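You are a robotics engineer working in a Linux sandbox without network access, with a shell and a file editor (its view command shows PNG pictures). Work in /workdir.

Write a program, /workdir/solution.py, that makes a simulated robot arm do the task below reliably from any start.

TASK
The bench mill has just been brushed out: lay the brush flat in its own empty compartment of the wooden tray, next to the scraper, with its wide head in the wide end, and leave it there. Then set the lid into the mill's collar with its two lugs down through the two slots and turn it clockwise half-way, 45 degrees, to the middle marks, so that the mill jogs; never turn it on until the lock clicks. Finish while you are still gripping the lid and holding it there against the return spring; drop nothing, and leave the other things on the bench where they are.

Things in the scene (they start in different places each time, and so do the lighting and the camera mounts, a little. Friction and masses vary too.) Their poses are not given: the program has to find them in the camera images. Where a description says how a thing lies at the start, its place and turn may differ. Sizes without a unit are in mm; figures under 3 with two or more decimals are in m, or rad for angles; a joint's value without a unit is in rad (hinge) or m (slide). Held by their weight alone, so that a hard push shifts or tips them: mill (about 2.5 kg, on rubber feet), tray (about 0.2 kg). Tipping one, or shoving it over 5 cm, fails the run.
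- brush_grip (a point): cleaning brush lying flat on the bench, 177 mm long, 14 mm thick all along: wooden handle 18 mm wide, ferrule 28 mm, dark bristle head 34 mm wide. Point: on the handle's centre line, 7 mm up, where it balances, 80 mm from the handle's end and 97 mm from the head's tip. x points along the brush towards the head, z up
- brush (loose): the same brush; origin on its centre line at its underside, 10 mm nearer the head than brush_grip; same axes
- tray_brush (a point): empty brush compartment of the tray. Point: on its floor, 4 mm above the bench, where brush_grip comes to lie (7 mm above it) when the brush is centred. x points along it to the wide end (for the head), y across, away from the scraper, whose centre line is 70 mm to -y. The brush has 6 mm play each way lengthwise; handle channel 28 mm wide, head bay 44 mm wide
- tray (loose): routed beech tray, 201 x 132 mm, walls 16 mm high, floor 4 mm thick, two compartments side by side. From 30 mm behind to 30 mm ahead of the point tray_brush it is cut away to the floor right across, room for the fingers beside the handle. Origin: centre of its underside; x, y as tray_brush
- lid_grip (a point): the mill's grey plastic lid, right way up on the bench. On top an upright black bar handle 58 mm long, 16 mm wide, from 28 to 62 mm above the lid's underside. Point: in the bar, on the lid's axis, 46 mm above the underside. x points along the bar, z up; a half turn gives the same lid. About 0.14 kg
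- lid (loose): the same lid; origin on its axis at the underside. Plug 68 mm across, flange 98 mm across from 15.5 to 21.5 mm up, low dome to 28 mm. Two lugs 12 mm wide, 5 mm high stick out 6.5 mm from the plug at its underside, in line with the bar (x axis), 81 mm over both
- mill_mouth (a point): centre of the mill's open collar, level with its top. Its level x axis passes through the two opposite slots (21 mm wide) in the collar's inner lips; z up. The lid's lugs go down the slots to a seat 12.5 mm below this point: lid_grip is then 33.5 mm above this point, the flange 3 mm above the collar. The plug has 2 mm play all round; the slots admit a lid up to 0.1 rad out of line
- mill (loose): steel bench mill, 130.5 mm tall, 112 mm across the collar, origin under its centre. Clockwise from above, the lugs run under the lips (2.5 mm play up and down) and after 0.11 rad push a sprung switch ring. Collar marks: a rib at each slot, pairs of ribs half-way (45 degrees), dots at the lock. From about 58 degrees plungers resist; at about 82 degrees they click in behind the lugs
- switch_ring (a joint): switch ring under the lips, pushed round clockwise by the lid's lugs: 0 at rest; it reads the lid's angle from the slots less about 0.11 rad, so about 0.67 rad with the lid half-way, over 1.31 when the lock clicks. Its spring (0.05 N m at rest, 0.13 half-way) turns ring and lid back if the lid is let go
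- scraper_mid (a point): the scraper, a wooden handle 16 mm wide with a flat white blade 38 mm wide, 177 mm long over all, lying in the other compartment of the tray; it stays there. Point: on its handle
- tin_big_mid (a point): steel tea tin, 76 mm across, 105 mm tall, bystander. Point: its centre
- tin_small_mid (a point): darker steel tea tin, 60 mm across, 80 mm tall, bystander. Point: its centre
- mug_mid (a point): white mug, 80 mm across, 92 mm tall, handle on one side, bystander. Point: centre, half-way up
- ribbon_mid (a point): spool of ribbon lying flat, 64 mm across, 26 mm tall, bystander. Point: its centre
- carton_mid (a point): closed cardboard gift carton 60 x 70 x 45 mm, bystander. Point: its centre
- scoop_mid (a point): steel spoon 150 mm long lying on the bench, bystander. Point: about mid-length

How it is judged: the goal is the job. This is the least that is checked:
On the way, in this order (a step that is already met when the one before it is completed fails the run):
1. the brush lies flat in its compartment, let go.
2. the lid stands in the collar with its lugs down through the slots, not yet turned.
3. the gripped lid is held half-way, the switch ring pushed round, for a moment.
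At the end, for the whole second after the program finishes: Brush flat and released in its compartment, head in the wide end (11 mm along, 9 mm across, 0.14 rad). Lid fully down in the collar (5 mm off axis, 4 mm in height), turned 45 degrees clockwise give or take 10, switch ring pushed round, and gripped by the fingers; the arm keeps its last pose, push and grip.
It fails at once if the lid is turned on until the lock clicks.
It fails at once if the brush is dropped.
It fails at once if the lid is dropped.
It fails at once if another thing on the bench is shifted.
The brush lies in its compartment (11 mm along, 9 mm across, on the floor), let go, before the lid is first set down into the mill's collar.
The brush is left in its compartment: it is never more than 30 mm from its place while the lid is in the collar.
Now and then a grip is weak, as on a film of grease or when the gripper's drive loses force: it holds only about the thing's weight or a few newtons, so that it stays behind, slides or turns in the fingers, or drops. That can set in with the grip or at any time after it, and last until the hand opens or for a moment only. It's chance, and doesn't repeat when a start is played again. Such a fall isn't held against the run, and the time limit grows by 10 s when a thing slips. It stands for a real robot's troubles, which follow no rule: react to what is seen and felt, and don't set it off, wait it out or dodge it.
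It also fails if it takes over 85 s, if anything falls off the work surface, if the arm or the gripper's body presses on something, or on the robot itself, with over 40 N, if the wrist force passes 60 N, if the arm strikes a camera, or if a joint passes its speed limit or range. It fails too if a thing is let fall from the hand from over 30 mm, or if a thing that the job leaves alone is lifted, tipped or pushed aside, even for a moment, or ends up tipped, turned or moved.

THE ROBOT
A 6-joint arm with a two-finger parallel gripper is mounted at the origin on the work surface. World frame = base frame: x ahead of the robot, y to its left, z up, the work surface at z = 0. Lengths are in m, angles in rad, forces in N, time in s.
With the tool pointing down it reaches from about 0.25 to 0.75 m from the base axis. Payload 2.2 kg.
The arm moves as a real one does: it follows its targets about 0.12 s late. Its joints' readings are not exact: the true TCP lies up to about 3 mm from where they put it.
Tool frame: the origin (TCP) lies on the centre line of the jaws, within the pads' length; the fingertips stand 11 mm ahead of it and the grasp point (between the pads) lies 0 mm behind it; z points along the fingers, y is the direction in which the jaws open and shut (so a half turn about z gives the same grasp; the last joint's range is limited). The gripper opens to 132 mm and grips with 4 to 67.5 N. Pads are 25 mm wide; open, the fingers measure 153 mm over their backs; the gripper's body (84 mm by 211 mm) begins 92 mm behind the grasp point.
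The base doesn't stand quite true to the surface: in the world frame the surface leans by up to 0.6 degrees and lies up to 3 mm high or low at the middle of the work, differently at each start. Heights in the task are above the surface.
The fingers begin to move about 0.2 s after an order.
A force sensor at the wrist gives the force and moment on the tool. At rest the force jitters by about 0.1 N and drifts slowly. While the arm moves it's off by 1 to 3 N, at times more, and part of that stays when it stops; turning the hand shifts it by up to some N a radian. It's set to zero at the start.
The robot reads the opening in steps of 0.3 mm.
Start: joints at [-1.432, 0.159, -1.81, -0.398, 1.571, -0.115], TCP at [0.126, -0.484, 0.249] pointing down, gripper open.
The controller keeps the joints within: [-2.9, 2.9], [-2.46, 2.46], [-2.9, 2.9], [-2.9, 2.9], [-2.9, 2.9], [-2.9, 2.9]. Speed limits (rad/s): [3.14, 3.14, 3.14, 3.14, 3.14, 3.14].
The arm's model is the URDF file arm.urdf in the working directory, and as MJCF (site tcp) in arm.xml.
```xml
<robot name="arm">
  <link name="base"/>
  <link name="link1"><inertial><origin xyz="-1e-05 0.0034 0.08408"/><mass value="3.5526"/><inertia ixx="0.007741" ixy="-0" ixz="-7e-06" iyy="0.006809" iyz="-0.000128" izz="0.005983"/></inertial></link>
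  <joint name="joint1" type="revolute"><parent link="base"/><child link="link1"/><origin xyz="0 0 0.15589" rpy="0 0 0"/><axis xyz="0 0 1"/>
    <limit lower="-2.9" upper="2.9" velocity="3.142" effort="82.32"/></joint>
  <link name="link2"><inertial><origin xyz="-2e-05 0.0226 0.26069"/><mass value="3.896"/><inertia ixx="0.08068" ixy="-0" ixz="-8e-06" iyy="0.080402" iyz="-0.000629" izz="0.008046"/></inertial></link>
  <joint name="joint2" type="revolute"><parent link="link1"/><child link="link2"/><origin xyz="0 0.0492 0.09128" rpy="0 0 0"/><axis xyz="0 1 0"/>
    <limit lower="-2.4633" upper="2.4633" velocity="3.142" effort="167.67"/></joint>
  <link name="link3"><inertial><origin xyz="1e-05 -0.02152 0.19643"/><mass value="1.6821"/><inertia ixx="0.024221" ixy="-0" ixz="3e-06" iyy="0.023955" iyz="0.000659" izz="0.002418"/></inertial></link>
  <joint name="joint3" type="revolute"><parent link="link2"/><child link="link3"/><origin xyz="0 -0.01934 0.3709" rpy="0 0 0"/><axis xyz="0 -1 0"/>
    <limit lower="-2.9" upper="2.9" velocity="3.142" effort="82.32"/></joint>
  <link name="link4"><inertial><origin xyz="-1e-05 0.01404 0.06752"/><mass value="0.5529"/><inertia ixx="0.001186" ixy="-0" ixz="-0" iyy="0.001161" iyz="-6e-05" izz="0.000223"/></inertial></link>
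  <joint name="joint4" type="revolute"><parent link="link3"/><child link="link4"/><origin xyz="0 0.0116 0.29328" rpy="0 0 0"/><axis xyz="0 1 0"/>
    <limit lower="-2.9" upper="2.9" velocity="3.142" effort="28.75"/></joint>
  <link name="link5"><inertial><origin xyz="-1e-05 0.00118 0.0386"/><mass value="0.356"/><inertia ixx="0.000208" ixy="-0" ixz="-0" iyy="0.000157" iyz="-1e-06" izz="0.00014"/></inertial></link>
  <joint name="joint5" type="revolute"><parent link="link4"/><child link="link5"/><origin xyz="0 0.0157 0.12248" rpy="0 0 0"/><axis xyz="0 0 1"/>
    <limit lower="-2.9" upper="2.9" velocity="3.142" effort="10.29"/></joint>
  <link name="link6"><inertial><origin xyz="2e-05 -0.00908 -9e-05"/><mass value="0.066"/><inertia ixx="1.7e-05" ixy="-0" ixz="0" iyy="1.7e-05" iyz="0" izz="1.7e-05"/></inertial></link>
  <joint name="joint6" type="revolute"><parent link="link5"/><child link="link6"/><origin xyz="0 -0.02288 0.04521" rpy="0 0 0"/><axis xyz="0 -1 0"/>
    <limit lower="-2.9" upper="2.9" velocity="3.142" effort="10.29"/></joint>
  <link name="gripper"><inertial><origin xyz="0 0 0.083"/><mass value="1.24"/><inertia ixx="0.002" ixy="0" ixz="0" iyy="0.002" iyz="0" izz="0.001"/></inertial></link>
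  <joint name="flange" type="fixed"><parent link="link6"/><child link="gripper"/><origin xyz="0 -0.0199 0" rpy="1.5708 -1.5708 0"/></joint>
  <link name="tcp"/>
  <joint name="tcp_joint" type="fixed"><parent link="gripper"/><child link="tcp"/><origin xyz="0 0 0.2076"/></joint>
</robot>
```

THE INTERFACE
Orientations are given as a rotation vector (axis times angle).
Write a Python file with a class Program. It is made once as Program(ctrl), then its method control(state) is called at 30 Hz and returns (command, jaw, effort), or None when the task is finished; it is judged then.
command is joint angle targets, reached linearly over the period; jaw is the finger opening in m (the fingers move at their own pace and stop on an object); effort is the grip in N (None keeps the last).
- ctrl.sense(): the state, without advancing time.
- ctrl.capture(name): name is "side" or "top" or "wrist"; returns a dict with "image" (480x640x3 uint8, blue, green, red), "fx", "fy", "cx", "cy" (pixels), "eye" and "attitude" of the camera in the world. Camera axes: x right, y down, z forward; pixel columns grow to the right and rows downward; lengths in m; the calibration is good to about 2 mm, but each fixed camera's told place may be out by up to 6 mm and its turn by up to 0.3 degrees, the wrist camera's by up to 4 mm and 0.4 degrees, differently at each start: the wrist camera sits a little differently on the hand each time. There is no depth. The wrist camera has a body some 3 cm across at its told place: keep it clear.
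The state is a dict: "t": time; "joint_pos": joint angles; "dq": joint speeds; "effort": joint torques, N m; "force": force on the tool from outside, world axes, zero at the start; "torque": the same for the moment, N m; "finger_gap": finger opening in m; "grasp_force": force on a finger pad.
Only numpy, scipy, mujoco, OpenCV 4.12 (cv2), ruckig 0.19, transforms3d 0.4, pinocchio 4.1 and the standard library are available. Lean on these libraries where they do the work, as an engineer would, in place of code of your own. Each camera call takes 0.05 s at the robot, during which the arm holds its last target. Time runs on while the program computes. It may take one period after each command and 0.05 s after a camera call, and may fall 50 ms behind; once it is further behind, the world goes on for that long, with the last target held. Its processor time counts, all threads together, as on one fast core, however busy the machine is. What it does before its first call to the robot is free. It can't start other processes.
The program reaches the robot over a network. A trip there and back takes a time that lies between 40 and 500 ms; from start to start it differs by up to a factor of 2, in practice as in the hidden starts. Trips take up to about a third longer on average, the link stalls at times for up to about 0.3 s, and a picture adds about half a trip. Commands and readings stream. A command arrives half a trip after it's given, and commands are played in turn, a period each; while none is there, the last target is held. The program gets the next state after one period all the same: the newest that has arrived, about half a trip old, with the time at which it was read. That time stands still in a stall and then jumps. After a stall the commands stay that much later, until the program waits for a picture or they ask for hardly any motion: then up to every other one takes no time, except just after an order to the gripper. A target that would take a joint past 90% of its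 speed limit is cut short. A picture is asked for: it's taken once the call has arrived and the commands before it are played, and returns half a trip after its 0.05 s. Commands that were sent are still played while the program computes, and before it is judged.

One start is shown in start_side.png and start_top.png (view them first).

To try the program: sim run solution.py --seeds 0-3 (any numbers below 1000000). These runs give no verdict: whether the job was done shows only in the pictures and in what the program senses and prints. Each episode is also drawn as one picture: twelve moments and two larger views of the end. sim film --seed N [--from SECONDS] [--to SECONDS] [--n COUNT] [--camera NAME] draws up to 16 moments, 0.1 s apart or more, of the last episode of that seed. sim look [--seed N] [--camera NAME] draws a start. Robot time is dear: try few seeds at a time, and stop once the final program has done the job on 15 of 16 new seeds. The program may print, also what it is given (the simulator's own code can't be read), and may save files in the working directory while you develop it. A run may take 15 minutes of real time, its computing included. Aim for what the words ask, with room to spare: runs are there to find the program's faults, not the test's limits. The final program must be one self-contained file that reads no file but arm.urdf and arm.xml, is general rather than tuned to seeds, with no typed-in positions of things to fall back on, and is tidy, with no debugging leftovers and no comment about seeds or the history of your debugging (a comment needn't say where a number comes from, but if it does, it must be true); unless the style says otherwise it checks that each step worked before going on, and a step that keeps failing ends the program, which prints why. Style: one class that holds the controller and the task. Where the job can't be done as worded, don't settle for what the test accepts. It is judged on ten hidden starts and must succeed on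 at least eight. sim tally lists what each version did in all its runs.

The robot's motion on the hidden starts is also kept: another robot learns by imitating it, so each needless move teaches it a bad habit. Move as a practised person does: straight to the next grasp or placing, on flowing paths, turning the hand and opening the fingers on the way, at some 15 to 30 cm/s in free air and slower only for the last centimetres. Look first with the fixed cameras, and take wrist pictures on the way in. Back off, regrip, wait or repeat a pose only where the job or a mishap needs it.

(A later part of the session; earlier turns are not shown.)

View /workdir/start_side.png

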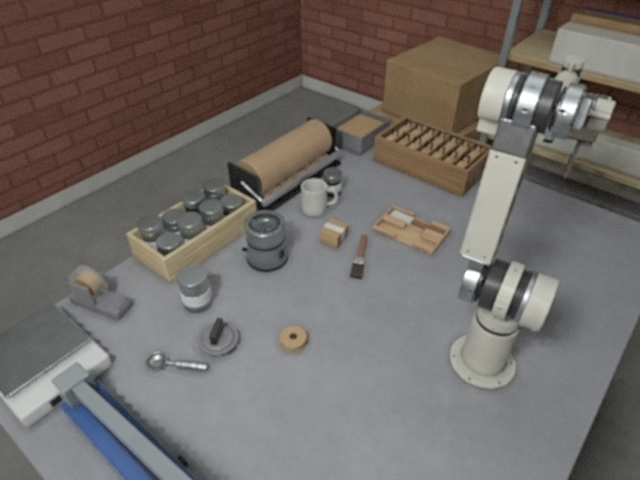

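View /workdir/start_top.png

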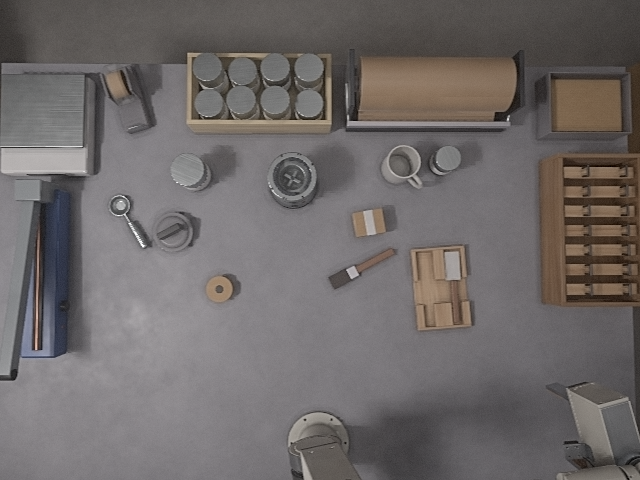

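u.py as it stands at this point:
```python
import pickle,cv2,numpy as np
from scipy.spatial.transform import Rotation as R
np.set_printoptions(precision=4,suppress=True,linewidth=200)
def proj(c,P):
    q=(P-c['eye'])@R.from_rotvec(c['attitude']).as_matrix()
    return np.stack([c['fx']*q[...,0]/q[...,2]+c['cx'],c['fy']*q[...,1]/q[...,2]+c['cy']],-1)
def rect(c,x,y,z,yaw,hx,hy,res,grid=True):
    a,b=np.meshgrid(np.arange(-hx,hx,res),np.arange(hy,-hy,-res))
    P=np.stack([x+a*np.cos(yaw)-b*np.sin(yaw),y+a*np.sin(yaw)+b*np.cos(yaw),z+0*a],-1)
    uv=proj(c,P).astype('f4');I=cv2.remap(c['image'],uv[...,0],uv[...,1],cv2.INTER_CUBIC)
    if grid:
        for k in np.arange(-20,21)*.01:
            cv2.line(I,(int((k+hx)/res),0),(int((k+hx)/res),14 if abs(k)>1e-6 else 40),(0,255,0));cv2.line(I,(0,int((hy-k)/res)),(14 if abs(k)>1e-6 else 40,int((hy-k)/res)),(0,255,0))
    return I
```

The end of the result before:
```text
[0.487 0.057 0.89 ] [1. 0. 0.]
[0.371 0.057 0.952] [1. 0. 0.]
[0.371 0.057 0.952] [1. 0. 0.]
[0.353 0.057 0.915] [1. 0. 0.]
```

```bash
cd /workdir; sim run probe2.py --seeds 2; python3 -c "
from u import *
import mujoco
D=pickle.load(open('d/p2.pkl','rb'))
m=mujoco.MjModel.from_xml_path('arm.xml');d=mujoco.MjData(m)
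def fk(q):
    d.qpos[:]=q;mujoco.mj_forward(m,d);return d.site_xpos[0].copy()
A=[]
for k in 'ab':
    p=fk(D[k]['st']['joint_pos']);A.append(rect(D[k],p[0]-.1,p[1],p[2]+(0.02 if k=='a' else 0),0,.15,.15,.0004))
cv2.imwrite('m.png',np.vstack([np.hstack(A),cv2.resize(np.hstack([D['as']['image'],D['bs']['image']]),(1500,562))]))
for st,q,j in D['log'][-150::3]: print('%.2f'%st['t'],fk(q)[2].round(4),fk(st['joint_pos']),st['force'],st['finger_gap'])
"
```

View /workdir/m.png

```text
seed 2: ran (16.99 s)
  peaks (forces smoothed over 0.04 s; joint_speed as a share of its limit): {'wrist_N': 39.69, 'joint_speed': 0.76}
  printed:
    (array([0.3606, 0.0572, 0.5483]), array([[ 1.    , -0.    ,  0.0008],
           [-0.    , -1.    ,  0.0002],
           [ 0.0008, -0.0002, -1.    ]]))
    (array([0.4867, 0.0572, 0.8902]), array([[ 0.    ,  0.0002,  1.    ],
           [-0.    , -1.    ,  0.0002],
           [ 1.    , -0.    ,  0.    ]]))
seed 2 drawn, picture: /workdir/pics/film_3_2.png
1 run
10.43 0.022 [ 0.3501 -0.0001  0.0222] [-0.124   0.2594 -0.2092] 0.01806
10.55 0.0217 [ 0.3501 -0.0001  0.0221] [-0.1009  0.3845 -0.2864] 0.01806
10.64 0.0213 [ 0.35   -0.0002  0.022 ] [-0.0846  0.2957 -0.2326] 0.01806
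10.75 0.0209 [ 0.35   -0.0002  0.022 ] [-0.0321  0.3686 -0.3315] 0.01806
10.80 0.0205 [ 0.35   -0.0002  0.022 ] [-0.1027  0.3012 -0.0764] 0.01806
10.93 0.0201 [ 0.3501 -0.0002  0.0218] [-0.0874  0.1591 -0.1875] 0.01806
11.04 0.0197 [ 0.35   -0.0002  0.0213] [ 0.0029  0.1886 -0.0762] 0.01806
11.12 0.0193 [ 0.35   -0.0002  0.0209] [-0.0358  0.3055  0.1076] 0.01806
11.24 0.0189 [ 0.35   -0.0002  0.0205] [-0.1183  0.2075  0.1664] 0.01806
11.35 0.0185 [ 0.35   -0.0003  0.02  ] [-0.1635  0.1988  0.0542] 0.01806
11.42 0.0181 [ 0.35   -0.0003  0.0198] [0.0883 0.3651 0.2597] 0.01806
11.54 0.0177 [ 0.35   -0.0003  0.0193] [-0.0691  0.0905  0.1404] 0.01806
11.60 0.0173 [ 0.35   -0.0003  0.019 ] [-0.2493  0.3322 -0.0502] 0.01806
11.75 0.0169 [ 0.35   -0.0003  0.0184] [0.1433 0.3818 0.1516] 0.01806
11.83 0.0165 [ 0.35   -0.0003  0.0181] [0.183  0.1333 0.269 ] 0.01806
11.89 0.0161 [ 0.35   -0.0003  0.0179] [0.0633 0.2107 0.1371] 0.01806
12.04 0.0157 [ 0.35   -0.0003  0.0173] [0.1572 0.2559 0.1433] 0.01806
12.11 0.0153 [ 0.35   -0.0003  0.017 ] [ 0.1137  0.3897 -0.0937] 0.01806
12.24 0.0149 [ 0.35   -0.0003  0.0165] [ 0.3196  0.2825 -0.1603] 0.01806
12.32 0.0145 [ 0.35   -0.0003  0.0162] [0.1381 0.3403 0.0788] 0.01806
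12.44 0.0141 [ 0.35   -0.0003  0.0157] [0.29   0.274  0.0552] 0.01806
12.52 0.0137 [ 0.35   -0.0003  0.0154] [ 0.2679  0.055  -0.1114] 0.01806
12.64 0.0133 [ 0.35   -0.0003  0.0149] [-0.1965  0.1344  0.2479] 0.01806
12.73 0.0129 [ 0.35   -0.0003  0.0146] [0.1562 0.1637 0.1259] 0.01806
12.83 0.0125 [ 0.35   -0.0003  0.0141] [-0.1492  0.5025  0.2808] 0.01806
12.94 0.0121 [ 0.35   -0.0003  0.0137] [-0.1939  0.205   0.2502] 0.01806
13.03 0.0117 [ 0.35   -0.0003  0.0134] [-0.1949  0.3849  0.2546] 0.01806
13.14 0.0113 [ 0.35   -0.0003  0.0129] [-0.0264  0.3094  0.193 ] 0.01806
13.24 0.0109 [ 0.35   -0.0003  0.0125] [-0.2358  0.3514 -0.0556] 0.01806
13.32 0.0105 [ 0.35   -0.0003  0.0122] [-0.0929  0.4741  0.0606] 0.01806
13.44 0.0101 [ 0.35   -0.0003  0.0117] [-0.2289  0.2628  0.0033] 0.01806
13.54 0.0097 [ 0.35   -0.0003  0.0113] [-0.4604  0.4249  0.1153] 0.01806
13.64 0.0093 [ 0.35   -0.0003  0.0109] [0.0402 0.3866 0.1202] 0.01806
13.72 0.0089 [ 0.35   -0.0003  0.0106] [-0.1235  0.3895 -0.2309] 0.01806
13.82 0.0085 [ 0.35   -0.0003  0.0102] [ 0.1619  0.2897 -0.0886] 0.01806
13.93 0.0081 [ 0.35   -0.0003  0.0098] [ 0.2904  0.5528 -0.0557] 0.01806
14.03 0.0079 [ 0.35   -0.0003  0.0095] [-4.3738  0.4415  9.0805] 0.01806
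14.13 0.0079 [ 0.35   -0.0003  0.0095] [-7.3693  0.6849 16.6233] 0.01806
14.22 0.0079 [ 0.35   -0.0003  0.0094] [-10.8541   0.6957  24.1924] 0.01806
14.33 0.0079 [ 0.35   -0.0003  0.0094] [-14.9399   1.113   33.3343] 0.01806
14.43 0.0079 [ 0.35   -0.0003  0.0094] [-16.1264   0.8933  36.0438] 0.01806
14.49 0.0079 [ 0.35   -0.0003  0.0094] [-16.0918   0.9536  36.2234] 0.01806
14.60 0.0079 [ 0.35   -0.0003  0.0094] [-16.0709   0.9478  35.9665] 0.01806
14.73 0.0079 [ 0.35   -0.0003  0.0094] [-16.19     0.9719  36.002 ] 0.01806
14.85 0.01 [ 0.35   -0.0003  0.0094] [-16.1468   0.9484  35.9331] 0.01806
14.93 0.0167 [ 0.35   -0.0003  0.0094] [-16.0165   1.0138  35.828 ] 0.01806
15.01 0.0271 [ 0.35   -0.0003  0.0094] [-16.0696   0.9945  35.949 ] 0.01806
15.14 0.038 [ 0.35   -0.0003  0.0094] [-15.9853   1.0137  35.9701] 0.01806
15.24 0.0462 [ 0.3487 -0.      0.0096] [-0.6022  0.9574 -0.1631] 0.01806
15.34 0.0497 [0.3453 0.0005 0.0134] [-0.0168  0.8025  0.0011] 0.01806
```

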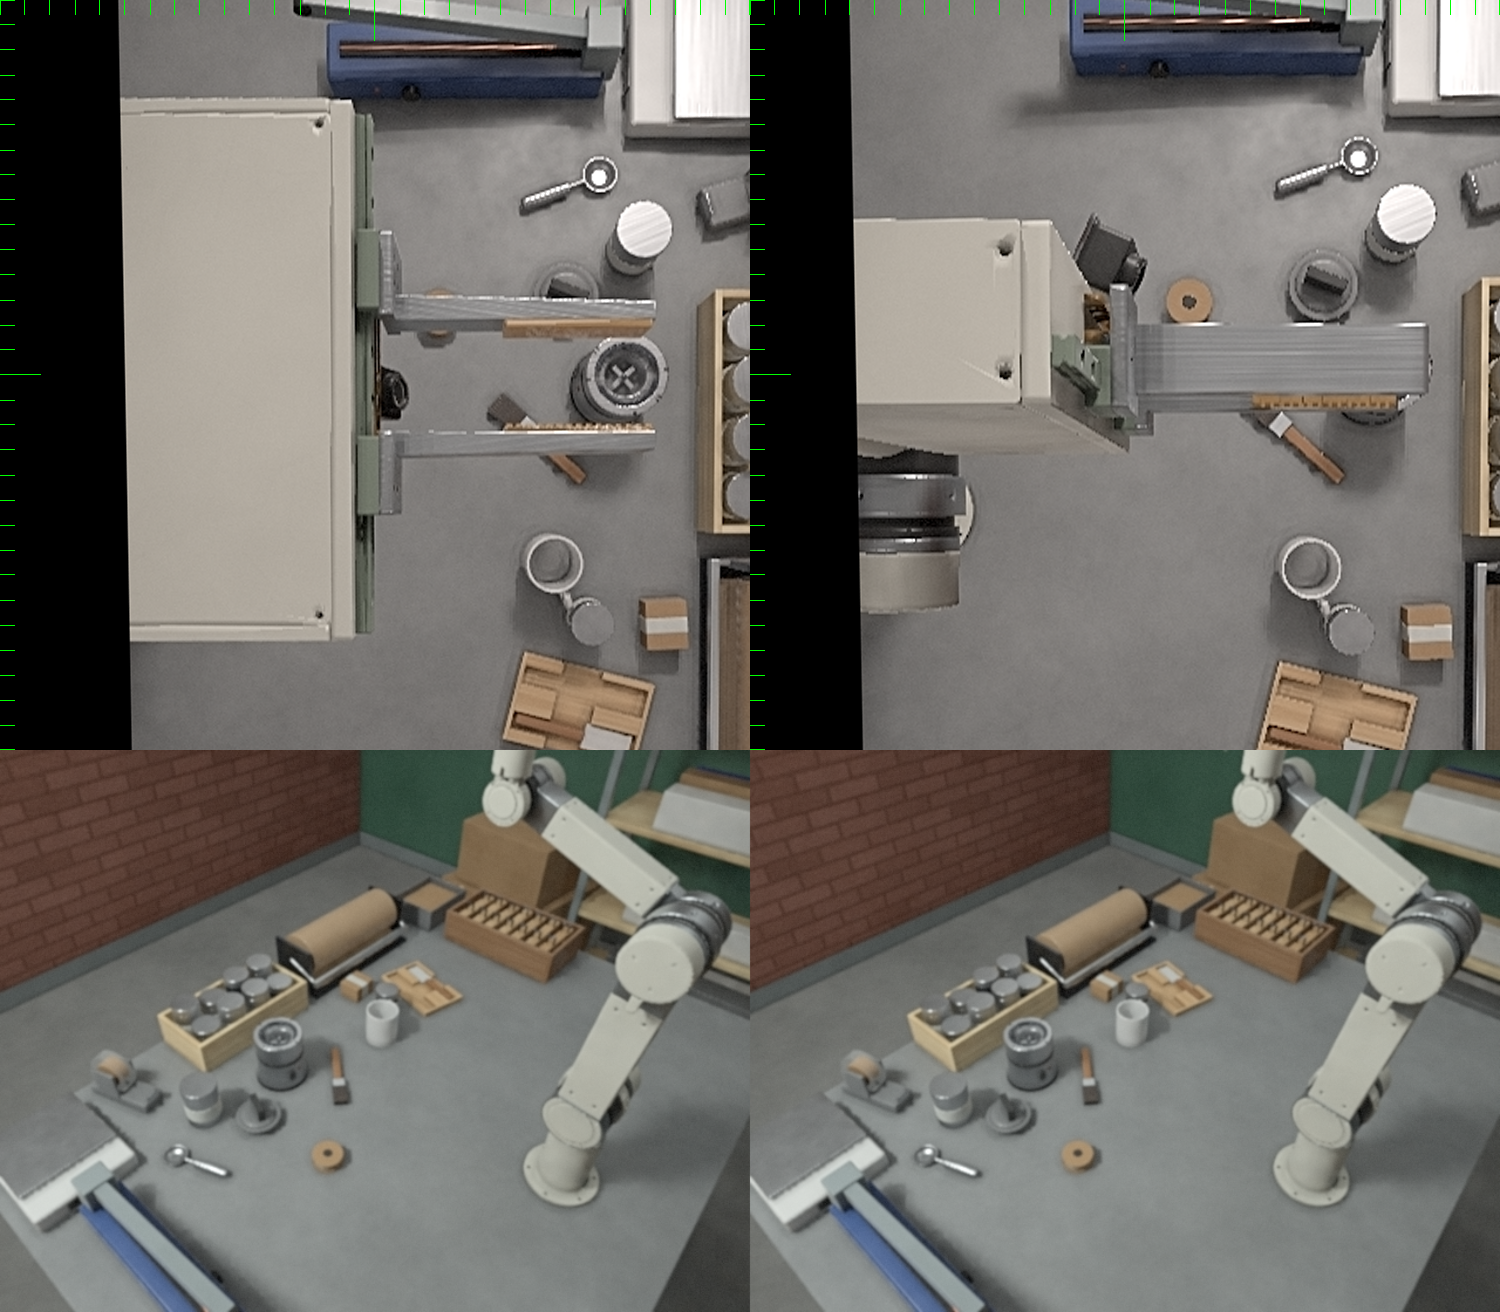

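```bash
cd /workdir; cat >> u.py <<'E'
import mujoco
m=mujoco.MjModel.from_xml_path('arm.xml');d=mujoco.MjData(m)
def fk(q):
    d.qpos[:]=q;mujoco.mj_forward(m,d);return d.site_xpos[0].copy(),d.site_xmat[0].reshape(3,3).copy()
E
python3 -c "
from u import *
D0=pickle.load(open('d/p0.pkl','rb'));D=pickle.load(open('d/p2.pkl','rb'));D1=pickle.load(open('d/p1.pkl','rb'))
D0['wrist']['st']=D0['st']
out=[]
for c in (D0['wrist'],D['w0'],D['w1']):
    p,M=fk(c['st']['joint_pos']);g=c['st']['finger_gap']
    print(g,M.T@(c['eye']-p),R.from_matrix(M.T@R.from_rotvec(c['attitude']).as_matrix()).as_rotvec(),c['fx'],c['cx'],c['cy'])
    I=cv2.resize(c['image'],None,fx=3,fy=3,interpolation=cv2.INTER_CUBIC)
    for s in (-1,1):
        P=np.array([[.0125,s*g/2,-.049],[.0125,s*g/2,.011],[-.0125,s*g/2,.011],[-.0125,s*g/2,-.049]])
        for u in (proj(c,P@M.T+p)+.5)*3: cv2.circle(I,tuple(u.astype(int)),2,(0,255,0),-1)
    out.append(I[780:])
cv2.imwrite('m.png',np.vstack(out))
for DD in (D1,D):
  L=DD['log'];t=np.array([l[0]['t'] for l in L]);Q=np.array([l[0]['joint_pos'] for l in L]);C=np.array([l[1] for l in L])
  print(len(L))
  for i in range(0,80,4): print(i,round(t[i],3),C[i]-C[0],Q[i]-C[0])
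"
```

View /workdir/m.png

```text
0.132354 [ 0.0849  0.0038 -0.1877] [-0.2112 -0.211   1.5605] 520.3145055876334 329.65231294982885 243.00084622788418
0.062178 [ 0.0849  0.0038 -0.1877] [-0.2112 -0.211   1.5605] 520.3145055876334 329.65231294982885 243.00084622788418
0.01806 [ 0.0849  0.0038 -0.1883] [-0.2106 -0.2101  1.5606] 520.3145055876334 329.65231294982885 243.00084622788418
349
0 0.0 [0. 0. 0. 0. 0. 0.] [-0.      0.001   0.0026  0.0038  0.      0.0001]
4 0.025 [ 0.0042 -0.0019 -0.0055 -0.0037  0.     -0.0066] [-0.      0.001   0.0026  0.0038  0.      0.0001]
8 0.175 [ 0.0221 -0.0093 -0.0283 -0.0189  0.     -0.0342] [-0.      0.001   0.0026  0.0038  0.      0.0001]
12 0.3 [ 0.0597 -0.0226 -0.0725 -0.0498  0.     -0.0894] [-0.      0.001   0.0022  0.0031  0.     -0.0001]
16 0.442 [ 0.12   -0.0375 -0.134  -0.0965  0.     -0.1707] [ 0.0057 -0.0002 -0.0104 -0.0065 -0.     -0.0148]
20 0.55 [ 0.2026 -0.0465 -0.203  -0.1565  0.     -0.2709] [ 0.0225 -0.0077 -0.0316 -0.0214  0.     -0.0401]
24 0.708 [ 0.3034 -0.0417 -0.2674 -0.2257  0.     -0.3802] [ 0.0637 -0.0227 -0.078  -0.0549 -0.     -0.0993]
28 0.792 [ 0.4136 -0.0187 -0.3166 -0.2979  0.     -0.4896] [ 0.0991 -0.0319 -0.1146 -0.0823 -0.     -0.1474]
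32 0.975 [ 0.5214  0.0201 -0.3455 -0.3656  0.     -0.592 ] [ 0.2081 -0.045  -0.2072 -0.1617 -0.     -0.2804]
36 1.108 [ 0.615   0.0659 -0.3552 -0.4211  0.     -0.6811] [ 0.3088 -0.0445 -0.2703 -0.2303 -0.     -0.3886]
40 1.225 [ 0.6865  0.1079 -0.3525 -0.4605  0.     -0.7513] [ 0.4045 -0.0284 -0.3128 -0.293   0.     -0.4834]
44 1.367 [ 0.7324  0.138  -0.3459 -0.4839  0.     -0.7982] [ 0.5183  0.0114 -0.3445 -0.3638  0.     -0.5914]
48 1.467 [ 0.7546  0.1534 -0.3412 -0.4946  0.     -0.8214] [ 0.5901  0.0452 -0.3537 -0.4063  0.     -0.659 ]
52 1.608 [ 0.7598  0.1571 -0.34   -0.4971  0.     -0.827 ] [ 0.6718  0.091  -0.3552 -0.452   0.0001 -0.7374]
56 1.767 [ 0.7598  0.1572 -0.34   -0.4971  0.     -0.8271] [ 0.7301  0.1285 -0.3549 -0.4816  0.0001 -0.7952]
60 1.883 [ 0.7598  0.1572 -0.34   -0.4971  0.     -0.8271] [ 0.7514  0.1455 -0.3483 -0.4923  0.     -0.8171]
64 2.467 [ 0.7598  0.1688 -0.3461 -0.5149  0.     -0.8271] [ 0.7594  0.1569 -0.3402 -0.4971  0.     -0.8271]
68 2.6 [ 0.7598  0.22   -0.3694 -0.5894  0.     -0.8271] [ 0.7594  0.157  -0.3401 -0.4971  0.     -0.8271]
72 2.733 [ 0.7598  0.2875 -0.3928 -0.6803  0.     -0.8271] [ 0.7595  0.1589 -0.3401 -0.5008  0.     -0.8271]
76 2.858 [ 0.7598  0.3232 -0.4024 -0.7256  0.     -0.8271] [ 0.7595  0.1802 -0.344  -0.5372  0.     -0.8271]
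397
0 0.0 [0. 0. 0. 0. 0. 0.] [0. 0. 0. 0. 0. 0.]
4 0.0 [0. 0. 0. 0. 0. 0.] [0. 0. 0. 0. 0. 0.]
8 0.625 [ 0.0004 -0.0001  0.0001 -0.0002  0.      0.    ] [-0.  0. -0.  0.  0. -0.]
12 0.767 [ 0.0093 -0.0017  0.0033 -0.0052  0.      0.0007] [-0. -0. -0.  0.  0. -0.]
16 0.892 [ 0.0392 -0.0071  0.014  -0.022   0.      0.0031] [-0.  0. -0. -0.  0. -0.]
20 1.033 [ 0.0969 -0.0176  0.0345 -0.0543  0.      0.0078] [ 0.  0.  0. -0. -0. -0.]
24 1.175 [ 0.1846 -0.0334  0.0658 -0.1035  0.      0.0148] [ 0.0116  0.      0.0009 -0.0056 -0.0001 -0.    ]
28 1.275 [ 0.3005 -0.0545  0.1072 -0.1685  0.      0.0241] [ 0.0362 -0.0028  0.0102 -0.0204 -0.0001  0.0024]
32 1.425 [ 0.4395 -0.0797  0.1568 -0.2465  0.0001  0.0352] [ 0.1019 -0.0153  0.0348 -0.0577 -0.0001  0.0077]
36 1.533 [ 0.5945 -0.1077  0.212  -0.3334  0.0001  0.0476] [ 0.1719 -0.0279  0.0597 -0.0971 -0.0001  0.0133]
40 1.692 [ 0.7564 -0.1371  0.2698 -0.4242  0.0001  0.0606] [ 0.3075 -0.0524  0.1083 -0.1734 -0.0001  0.0242]
44 1.833 [ 0.9161 -0.166   0.3268 -0.5137  0.0001  0.0733] [ 0.4562 -0.0793  0.1615 -0.2569 -0.      0.0361]
48 1.967 [ 1.0641 -0.1929  0.3796 -0.5968  0.0001  0.0852] [ 0.6119 -0.1076  0.2171 -0.3441  0.      0.0486]
52 2.1 [ 1.1924 -0.2161  0.4253 -0.6687  0.0002  0.0954] [ 0.7735 -0.137   0.2748 -0.4345  0.      0.0614]
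56 2.242 [ 1.2946 -0.2346  0.4618 -0.726   0.0002  0.1036] [ 0.9414 -0.1678  0.3348 -0.5284  0.0001  0.0748]
60 2.375 [ 1.3673 -0.2478  0.4877 -0.7668  0.0002  0.1095] [ 1.0861 -0.1943  0.3865 -0.6094  0.0001  0.0863]
64 2.483 [ 1.4105 -0.2556  0.5031 -0.791   0.0002  0.1129] [ 1.1885 -0.2132  0.4231 -0.6668  0.0001  0.0944]
68 2.633 [ 1.4287 -0.2589  0.5096 -0.8012  0.0002  0.1144] [ 1.3017 -0.2342  0.4636 -0.7302  0.0001  0.1034]
72 2.758 [ 1.4316 -0.2595  0.5106 -0.8029  0.0002  0.1146] [ 1.3677 -0.2463  0.4871 -0.767   0.0001  0.1086]
76 2.9 [ 1.4316 -0.2595  0.5106 -0.8029  0.0002  0.1146] [ 1.4118 -0.2544  0.5027 -0.7914  0.      0.1122]
```

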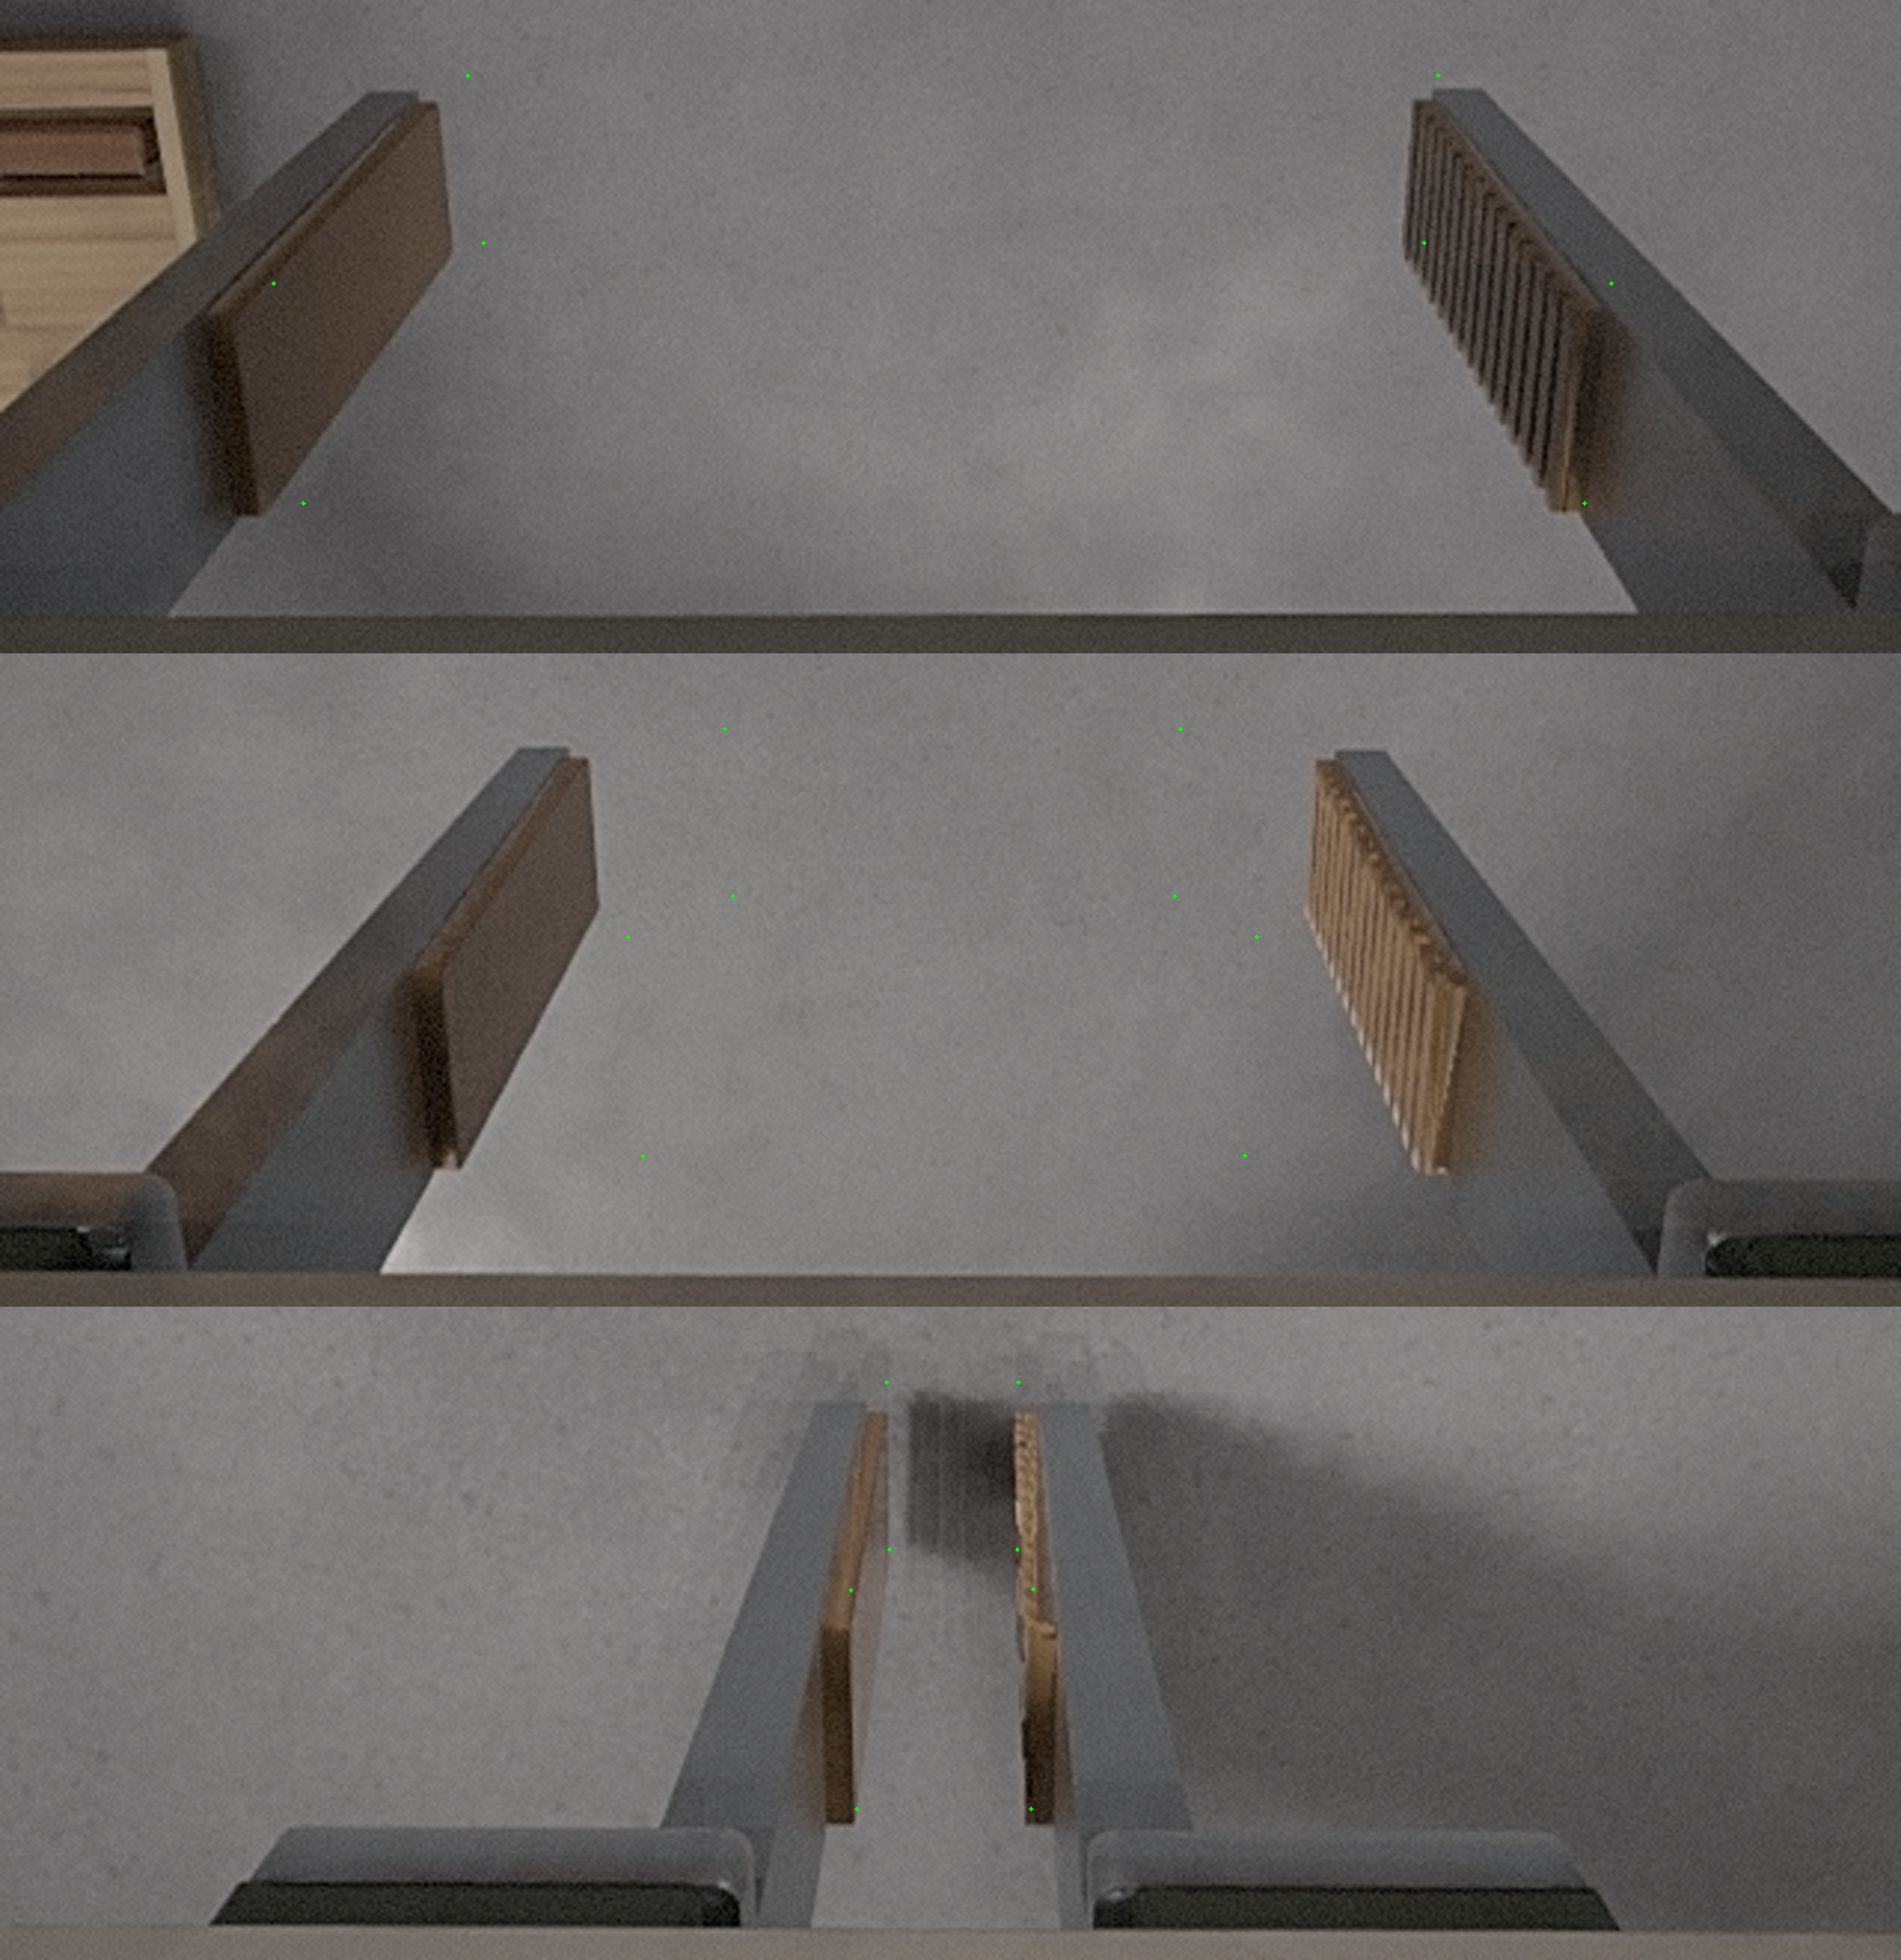

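```bash
cd /workdir; python3 -c "
from u import *
D=pickle.load(open('d/p2.pkl','rb'));D1=pickle.load(open('d/p1.pkl','rb'))
for st,q,j in D['log'][-26:]: print('%.3f'%st['t'],q[1:4],st['joint_pos'][1:4],fk(st['joint_pos'])[0],st['effort'][1:4])
for a,b in ((58,100),(125,200)):
  print()
  for st,q,j in D1['log'][a:b:2]: print('%.3f'%st['t'],fk(q)[0],fk(st['joint_pos'])[0],st['dq'][1:4],st['force'])
print([ (round(l[0]['t'],2),round(l[0]['finger_gap'],4)) for l in D1['log'][:40:2]])
"
```

```text
14.550 [ 0.6198 -2.6512 -1.7002] [ 0.6163 -2.6549 -1.7051] [ 0.35   -0.0003  0.0094] [ 2.7407  1.3634 -2.7993]
14.583 [ 0.6198 -2.6512 -1.7002] [ 0.6163 -2.6549 -1.7051] [ 0.35   -0.0003  0.0094] [ 2.721   1.2789 -2.7489]
14.600 [ 0.6198 -2.6512 -1.7002] [ 0.6163 -2.6549 -1.7051] [ 0.35   -0.0003  0.0094] [ 2.7563  1.3397 -2.7456]
14.633 [ 0.6198 -2.6512 -1.7002] [ 0.6163 -2.6549 -1.7051] [ 0.35   -0.0003  0.0094] [ 2.7303  1.2839 -2.8286]
14.708 [ 0.6198 -2.6512 -1.7002] [ 0.6163 -2.6549 -1.7051] [ 0.35   -0.0003  0.0094] [ 2.6831  1.3638 -2.8289]
14.733 [ 0.6196 -2.6512 -1.6999] [ 0.6163 -2.6549 -1.7051] [ 0.35   -0.0003  0.0094] [ 2.7058  1.3534 -2.7698]
14.767 [ 0.618  -2.6511 -1.6983] [ 0.6163 -2.6549 -1.7051] [ 0.35   -0.0003  0.0094] [ 2.6814  1.3918 -2.762 ]
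14.817 [ 0.6143 -2.6509 -1.6944] [ 0.6163 -2.6549 -1.7051] [ 0.35   -0.0003  0.0094] [ 2.6862  1.3376 -2.7721]
14.850 [ 0.6077 -2.6507 -1.6875] [ 0.6163 -2.6549 -1.7051] [ 0.35   -0.0003  0.0094] [ 2.7316  1.3251 -2.794 ]
14.867 [ 0.598  -2.6502 -1.6774] [ 0.6163 -2.6549 -1.7051] [ 0.35   -0.0003  0.0094] [ 2.7196  1.3591 -2.7783]
14.900 [ 0.5852 -2.6495 -1.6639] [ 0.6163 -2.6549 -1.7051] [ 0.35   -0.0003  0.0094] [ 2.7563  1.3095 -2.7518]
14.933 [ 0.5696 -2.6485 -1.6473] [ 0.6163 -2.6549 -1.7051] [ 0.35   -0.0003  0.0094] [ 2.723   1.3519 -2.7513]
14.942 [ 0.5516 -2.6472 -1.628 ] [ 0.6163 -2.6549 -1.7051] [ 0.35   -0.0003  0.0094] [ 2.7207  1.3373 -2.8343]
14.975 [ 0.5318 -2.6455 -1.6065] [ 0.6163 -2.6549 -1.7051] [ 0.35   -0.0003  0.0094] [ 2.7091  1.3866 -2.7304]
15.008 [ 0.511  -2.6435 -1.5837] [ 0.6163 -2.6549 -1.7051] [ 0.35   -0.0003  0.0094] [ 2.7469  1.2964 -2.7753]
15.042 [ 0.4898 -2.6412 -1.5602] [ 0.6163 -2.6549 -1.7051] [ 0.35   -0.0003  0.0094] [ 2.5071  1.3347 -2.7334]
15.075 [ 0.4692 -2.6386 -1.537 ] [ 0.6164 -2.6549 -1.7051] [ 0.35   -0.0003  0.0094] [ 1.1142  1.324  -2.5997]
15.142 [ 0.4497 -2.636  -1.5149] [ 0.6163 -2.6549 -1.7051] [ 0.35   -0.0003  0.0094] [-13.4746   1.5733  -0.9419]
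15.167 [ 0.4322 -2.6334 -1.4948] [ 0.6163 -2.6549 -1.705 ] [ 0.35   -0.0003  0.0094] [-23.2615   1.8362   0.3992]
15.200 [ 0.417  -2.6311 -1.4773] [ 0.6151 -2.6544 -1.7027] [ 0.35   -0.0003  0.0095] [-31.654    2.2326   0.858 ]
15.242 [ 0.4047 -2.629  -1.463 ] [ 0.6101 -2.6545 -1.6929] [ 0.3487 -0.      0.0096] [-40.2634   3.1674  -0.2507]
15.275 [ 0.3954 -2.6274 -1.452 ] [ 0.6026 -2.6545 -1.6798] [0.3472 0.0002 0.01  ] [-43.4118   4.2963  -1.1924]
15.308 [ 0.3891 -2.6263 -1.4446] [ 0.5916 -2.6545 -1.6651] [0.3461 0.0004 0.0113] [-43.5765   5.802   -1.0453]
15.342 [ 0.3855 -2.6257 -1.4403] [ 0.5773 -2.6545 -1.6487] [0.3453 0.0005 0.0134] [-42.2034   7.6977  -0.8405]
15.375 [ 0.384  -2.6254 -1.4386] [ 0.5605 -2.6542 -1.6302] [0.3448 0.0006 0.0162] [-40.1516   8.3387  -0.9287]
15.408 [ 0.3838 -2.6253 -1.4383] [ 0.5417 -2.653  -1.6099] [0.3446 0.0006 0.0194] [-37.4782   8.2594  -0.8584]

1.825 [ 0.4   -0.245  0.12 ] [ 0.3913 -0.248   0.1229] [ 0.1461  0.0657 -0.092 ] [0.9523 3.4515 0.8011]
1.883 [ 0.4   -0.245  0.12 ] [ 0.395  -0.246   0.1217] [ 0.1047  0.0651 -0.0615] [0.4577 3.1912 0.8752]
2.392 [ 0.4    -0.245   0.1193] [ 0.3998 -0.2451  0.1201] [ 0.0031  0.0026 -0.0014] [ 0.2595  2.284  -0.1254]
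2.467 [ 0.4    -0.245   0.1154] [ 0.3998 -0.2451  0.12  ] [ 0.0017  0.0014 -0.0003] [ 0.2369  2.2146 -0.2104]
2.517 [ 0.4    -0.245   0.1074] [ 0.3998 -0.2451  0.12  ] [ 0.0009  0.0015 -0.0008] [ 0.1307  2.2894 -0.1759]
2.600 [ 0.4    -0.245   0.0962] [ 0.3999 -0.2451  0.12  ] [ 0.0016  0.0006 -0.0006] [ 0.1812  2.3213 -0.3251]
2.667 [ 0.4    -0.245   0.0838] [ 0.3999 -0.2451  0.12  ] [ 0.0059 -0.0019 -0.0055] [ 0.1371  2.389  -0.0617]
2.733 [ 0.4    -0.245   0.0726] [ 0.4004 -0.2456  0.1198] [ 0.0557  0.0008 -0.1133] [-0.3195  2.4282  0.3029]
2.800 [ 0.4    -0.245   0.0646] [ 0.4023 -0.247   0.1186] [ 0.175  -0.0138 -0.3056] [0.1731 2.191  1.7647]
2.858 [ 0.4    -0.245   0.0607] [ 0.4039 -0.2483  0.1146] [ 0.3035 -0.1196 -0.4725] [1.2624 2.1872 1.1126]
2.933 [ 0.4   -0.245  0.06 ] [ 0.4041 -0.2485  0.104 ] [ 0.4475 -0.1947 -0.6188] [-0.2459  2.1978  1.7847]
2.975 [ 0.4   -0.245  0.06 ] [ 0.4039 -0.2483  0.0965] [ 0.4933 -0.197  -0.6523] [-0.8949  2.2392 -0.0337]
3.058 [ 0.4   -0.245  0.06 ] [ 0.4031 -0.2477  0.0813] [ 0.4596 -0.1518 -0.5474] [ 0.0363  1.2586 -1.5774]
3.125 [ 0.4   -0.245  0.06 ] [ 0.4023 -0.2471  0.0721] [ 0.298  -0.0863 -0.3612] [ 0.3251  1.9002 -0.514 ]
3.200 [ 0.4   -0.245  0.06 ] [ 0.4024 -0.2471  0.0659] [ 0.1955 -0.0534 -0.2549] [ 1.3198  2.0185 -1.1943]
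3.633 [ 0.4004 -0.2445  0.0603] [ 0.4006 -0.2451  0.0603] [-0.     -0.0055  0.    ] [ 0.7142  2.4053 -0.3651]
3.708 [ 0.4016 -0.2428  0.0612] [ 0.4005 -0.2449  0.0602] [-0.0004 -0.0037 -0.0003] [ 0.5602  2.4439 -0.3919]
3.767 [ 0.4041 -0.2393  0.0629] [ 0.4004 -0.2449  0.0602] [ 0.0009 -0.0028  0.0021] [ 0.4651  2.6092 -0.468 ]
3.833 [ 0.4081 -0.2338  0.0658] [ 0.4004 -0.2448  0.0601] [-0.0005 -0.0024 -0.0013] [ 0.4156  2.5565 -0.4438]
3.900 [ 0.4137 -0.2261  0.0698] [ 0.4004 -0.2447  0.0601] [-0.0008  0.0004 -0.0009] [ 0.1579  2.5293 -0.2983]
3.958 [ 0.4208 -0.2163  0.0749] [ 0.4005 -0.2445  0.0601] [-0.0001  0.     -0.0006] [ 0.1154  2.3845 -0.5161]

4.858 [ 0.5384 -0.0542  0.1588] [ 0.4991 -0.1042  0.1272] [-0.0109  0.5127  0.5176] [1.5067 2.8209 0.3057]
4.925 [ 0.5396 -0.0525  0.1597] [ 0.5088 -0.091   0.1342] [-0.0011  0.4811  0.4635] [ 0.4847  1.9836 -1.1336]
5.000 [ 0.54  -0.052  0.16 ] [ 0.5183 -0.0782  0.1418] [-0.      0.4219  0.3812] [0.0434 1.0021 1.2402]
5.058 [ 0.54  -0.052  0.16 ] [ 0.5245 -0.0702  0.1471] [0.0005 0.3405 0.2999] [-0.5373  1.8289  0.1415]
5.142 [ 0.54  -0.052  0.16 ] [ 0.5308 -0.0617  0.1529] [0.0004 0.241  0.2133] [1.4881 1.2672 0.8613]
5.200 [ 0.54  -0.052  0.16 ] [ 0.534  -0.0574  0.1559] [0.0126 0.1859 0.1565] [0.7658 1.7854 0.8538]
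5.267 [ 0.54  -0.052  0.16 ] [ 0.5365 -0.054   0.1578] [0.0184 0.1212 0.1113] [ 1.1848  1.8023 -0.5117]
5.717 [ 0.54   -0.052   0.1594] [ 0.5397 -0.0518  0.1598] [0.0017 0.0067 0.0028] [ 0.2924  1.0619 -0.0521]
5.758 [ 0.54   -0.052   0.1559] [ 0.5398 -0.0518  0.1598] [0.0009 0.0053 0.0027] [0.3584 1.1085 0.0757]
5.800 [ 0.54   -0.052   0.1484] [ 0.5398 -0.0518  0.1598] [0.0006 0.0039 0.0022] [0.4583 0.974  0.1541]
5.900 [ 0.54   -0.052   0.1372] [ 0.5399 -0.0519  0.1599] [0.0009 0.0019 0.0007] [0.3596 1.0433 0.1206]
5.983 [ 0.54   -0.052   0.1236] [ 0.5399 -0.0519  0.1599] [ 0.0064  0.0004 -0.0003] [-0.0212  0.8301  0.1956]
6.033 [ 0.54   -0.052   0.1094] [ 0.5399 -0.0519  0.1596] [0.0169 0.0007 0.0004] [0.3433 0.7136 0.7671]
6.100 [ 0.54   -0.052   0.0968] [ 0.5398 -0.0518  0.1584] [ 0.0555 -0.0016 -0.0588] [-0.0308  1.4516 -0.3991]
6.183 [ 0.54   -0.052   0.0873] [ 0.5425 -0.0524  0.1563] [ 0.1447 -0.0981 -0.3488] [0.9972 1.2115 1.9181]
6.225 [ 0.54   -0.052   0.0819] [ 0.5433 -0.0525  0.1526] [ 0.2169 -0.1771 -0.4238] [0.6034 2.1395 2.1279]
6.292 [ 0.54   -0.052   0.0801] [ 0.5432 -0.0525  0.1426] [ 0.3265 -0.2453 -0.5507] [1.3387 0.8327 0.8471]
6.367 [ 0.54  -0.052  0.08 ] [ 0.5428 -0.0525  0.1277] [ 0.4072 -0.2564 -0.6375] [ 0.0613  1.5874 -0.8079]
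6.433 [ 0.54  -0.052  0.08 ] [ 0.5423 -0.0524  0.1136] [ 0.4223 -0.2284 -0.6169] [1.4328 2.0052 0.21  ]
6.508 [ 0.54  -0.052  0.08 ] [ 0.5417 -0.0522  0.099 ] [ 0.3635 -0.168  -0.4958] [ 0.9677  0.6044 -1.0158]
6.575 [ 0.54  -0.052  0.08 ] [ 0.5412 -0.0521  0.0891] [ 0.2569 -0.105  -0.3334] [-0.129   1.6082 -0.5809]
7.017 [ 0.54   -0.052   0.0807] [ 0.5404 -0.052   0.0803] [-0.0001 -0.0068 -0.0028] [0.9754 1.177  0.1931]
7.092 [ 0.54  -0.052  0.085] [ 0.5403 -0.0519  0.0802] [ 0.0005 -0.0042 -0.0026] [0.9202 1.1183 0.0854]
7.175 [ 0.54   -0.052   0.0945] [ 0.5402 -0.0519  0.0801] [-0.0004 -0.0028 -0.0001] [0.8075 1.1661 0.0341]
7.242 [ 0.54   -0.052   0.1094] [ 0.5401 -0.0519  0.0801] [-0.0001 -0.0024 -0.0001] [ 0.8357  1.0161 -0.0413]
7.308 [ 0.54   -0.052   0.1285] [ 0.5401 -0.0519  0.08  ] [ 0.      0.0003 -0.0004] [0.7871 1.0734 0.2643]
7.375 [ 0.54  -0.052  0.15 ] [ 0.5401 -0.0519  0.08  ] [-0.0038  0.0014  0.0087] [0.8732 1.0692 0.155 ]
7.433 [ 0.54   -0.052   0.1715] [ 0.5385 -0.0516  0.0805] [-0.1368 -0.0025  0.2934] [ 1.2376  1.1241 -0.9762]
7.500 [ 0.54   -0.052   0.1906] [ 0.5354 -0.051   0.085 ] [-0.3023  0.0935  0.4669] [ 0.1685  0.7352 -0.8368]
7.558 [ 0.54   -0.052   0.2055] [ 0.535  -0.0509  0.0942] [-0.4154  0.2021  0.6041] [-0.4761  0.6492 -1.9598]
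7.642 [ 0.54  -0.052  0.215] [ 0.5363 -0.0511  0.1115] [-0.4498  0.268   0.7298] [-0.2059  0.8539 -0.3642]
7.708 [ 0.54   -0.052   0.2193] [ 0.536  -0.0511  0.1279] [-0.5413  0.3837  0.9474] [ 0.7957  0.7272 -1.1557]
7.767 [ 0.54  -0.052  0.22 ] [ 0.5365 -0.0512  0.1456] [-0.558   0.4728  0.9932] [ 0.6082 -0.537   0.9115]
7.833 [ 0.5399 -0.0515  0.22  ] [ 0.5376 -0.0514  0.1669] [-0.4927  0.5021  0.9341] [-0.9309  2.4067  2.3463]
7.858 [ 0.5394 -0.0484  0.22  ] [ 0.538  -0.0515  0.1746] [-0.4536  0.491   0.8838] [-0.4485  1.682   0.2686]
7.967 [ 0.5382 -0.0413  0.22  ] [ 0.5392 -0.0517  0.201 ] [-0.2472  0.3318  0.5483] [1.4822 1.7638 1.9052]
8.033 [ 0.5362 -0.0295  0.22  ] [ 0.5394 -0.0518  0.2103] [-0.1294  0.1884  0.3089] [-0.1194  2.0489  1.4765]
8.108 [ 0.5335 -0.0132  0.22  ] [ 0.5392 -0.0517  0.2148] [-0.0425  0.0678  0.1359] [0.7299 1.3075 0.9539]
[(0.0, 0.1324), (0.0, 0.1324), (0.03, 0.1324), (0.11, 0.1324), (0.17, 0.1324), (0.24, 0.1324), (0.3, 0.1324), (0.36, 0.1262), (0.44, 0.1063), (0.47, 0.0993), (0.55, 0.0761), (0.62, 0.0573), (0.71, 0.0467), (0.73, 0.0462), (0.79, 0.0454), (0.89, 0.0451), (0.97, 0.0449), (1.01, 0.0449), (1.11, 0.0449), (1.18, 0.0449)]
```

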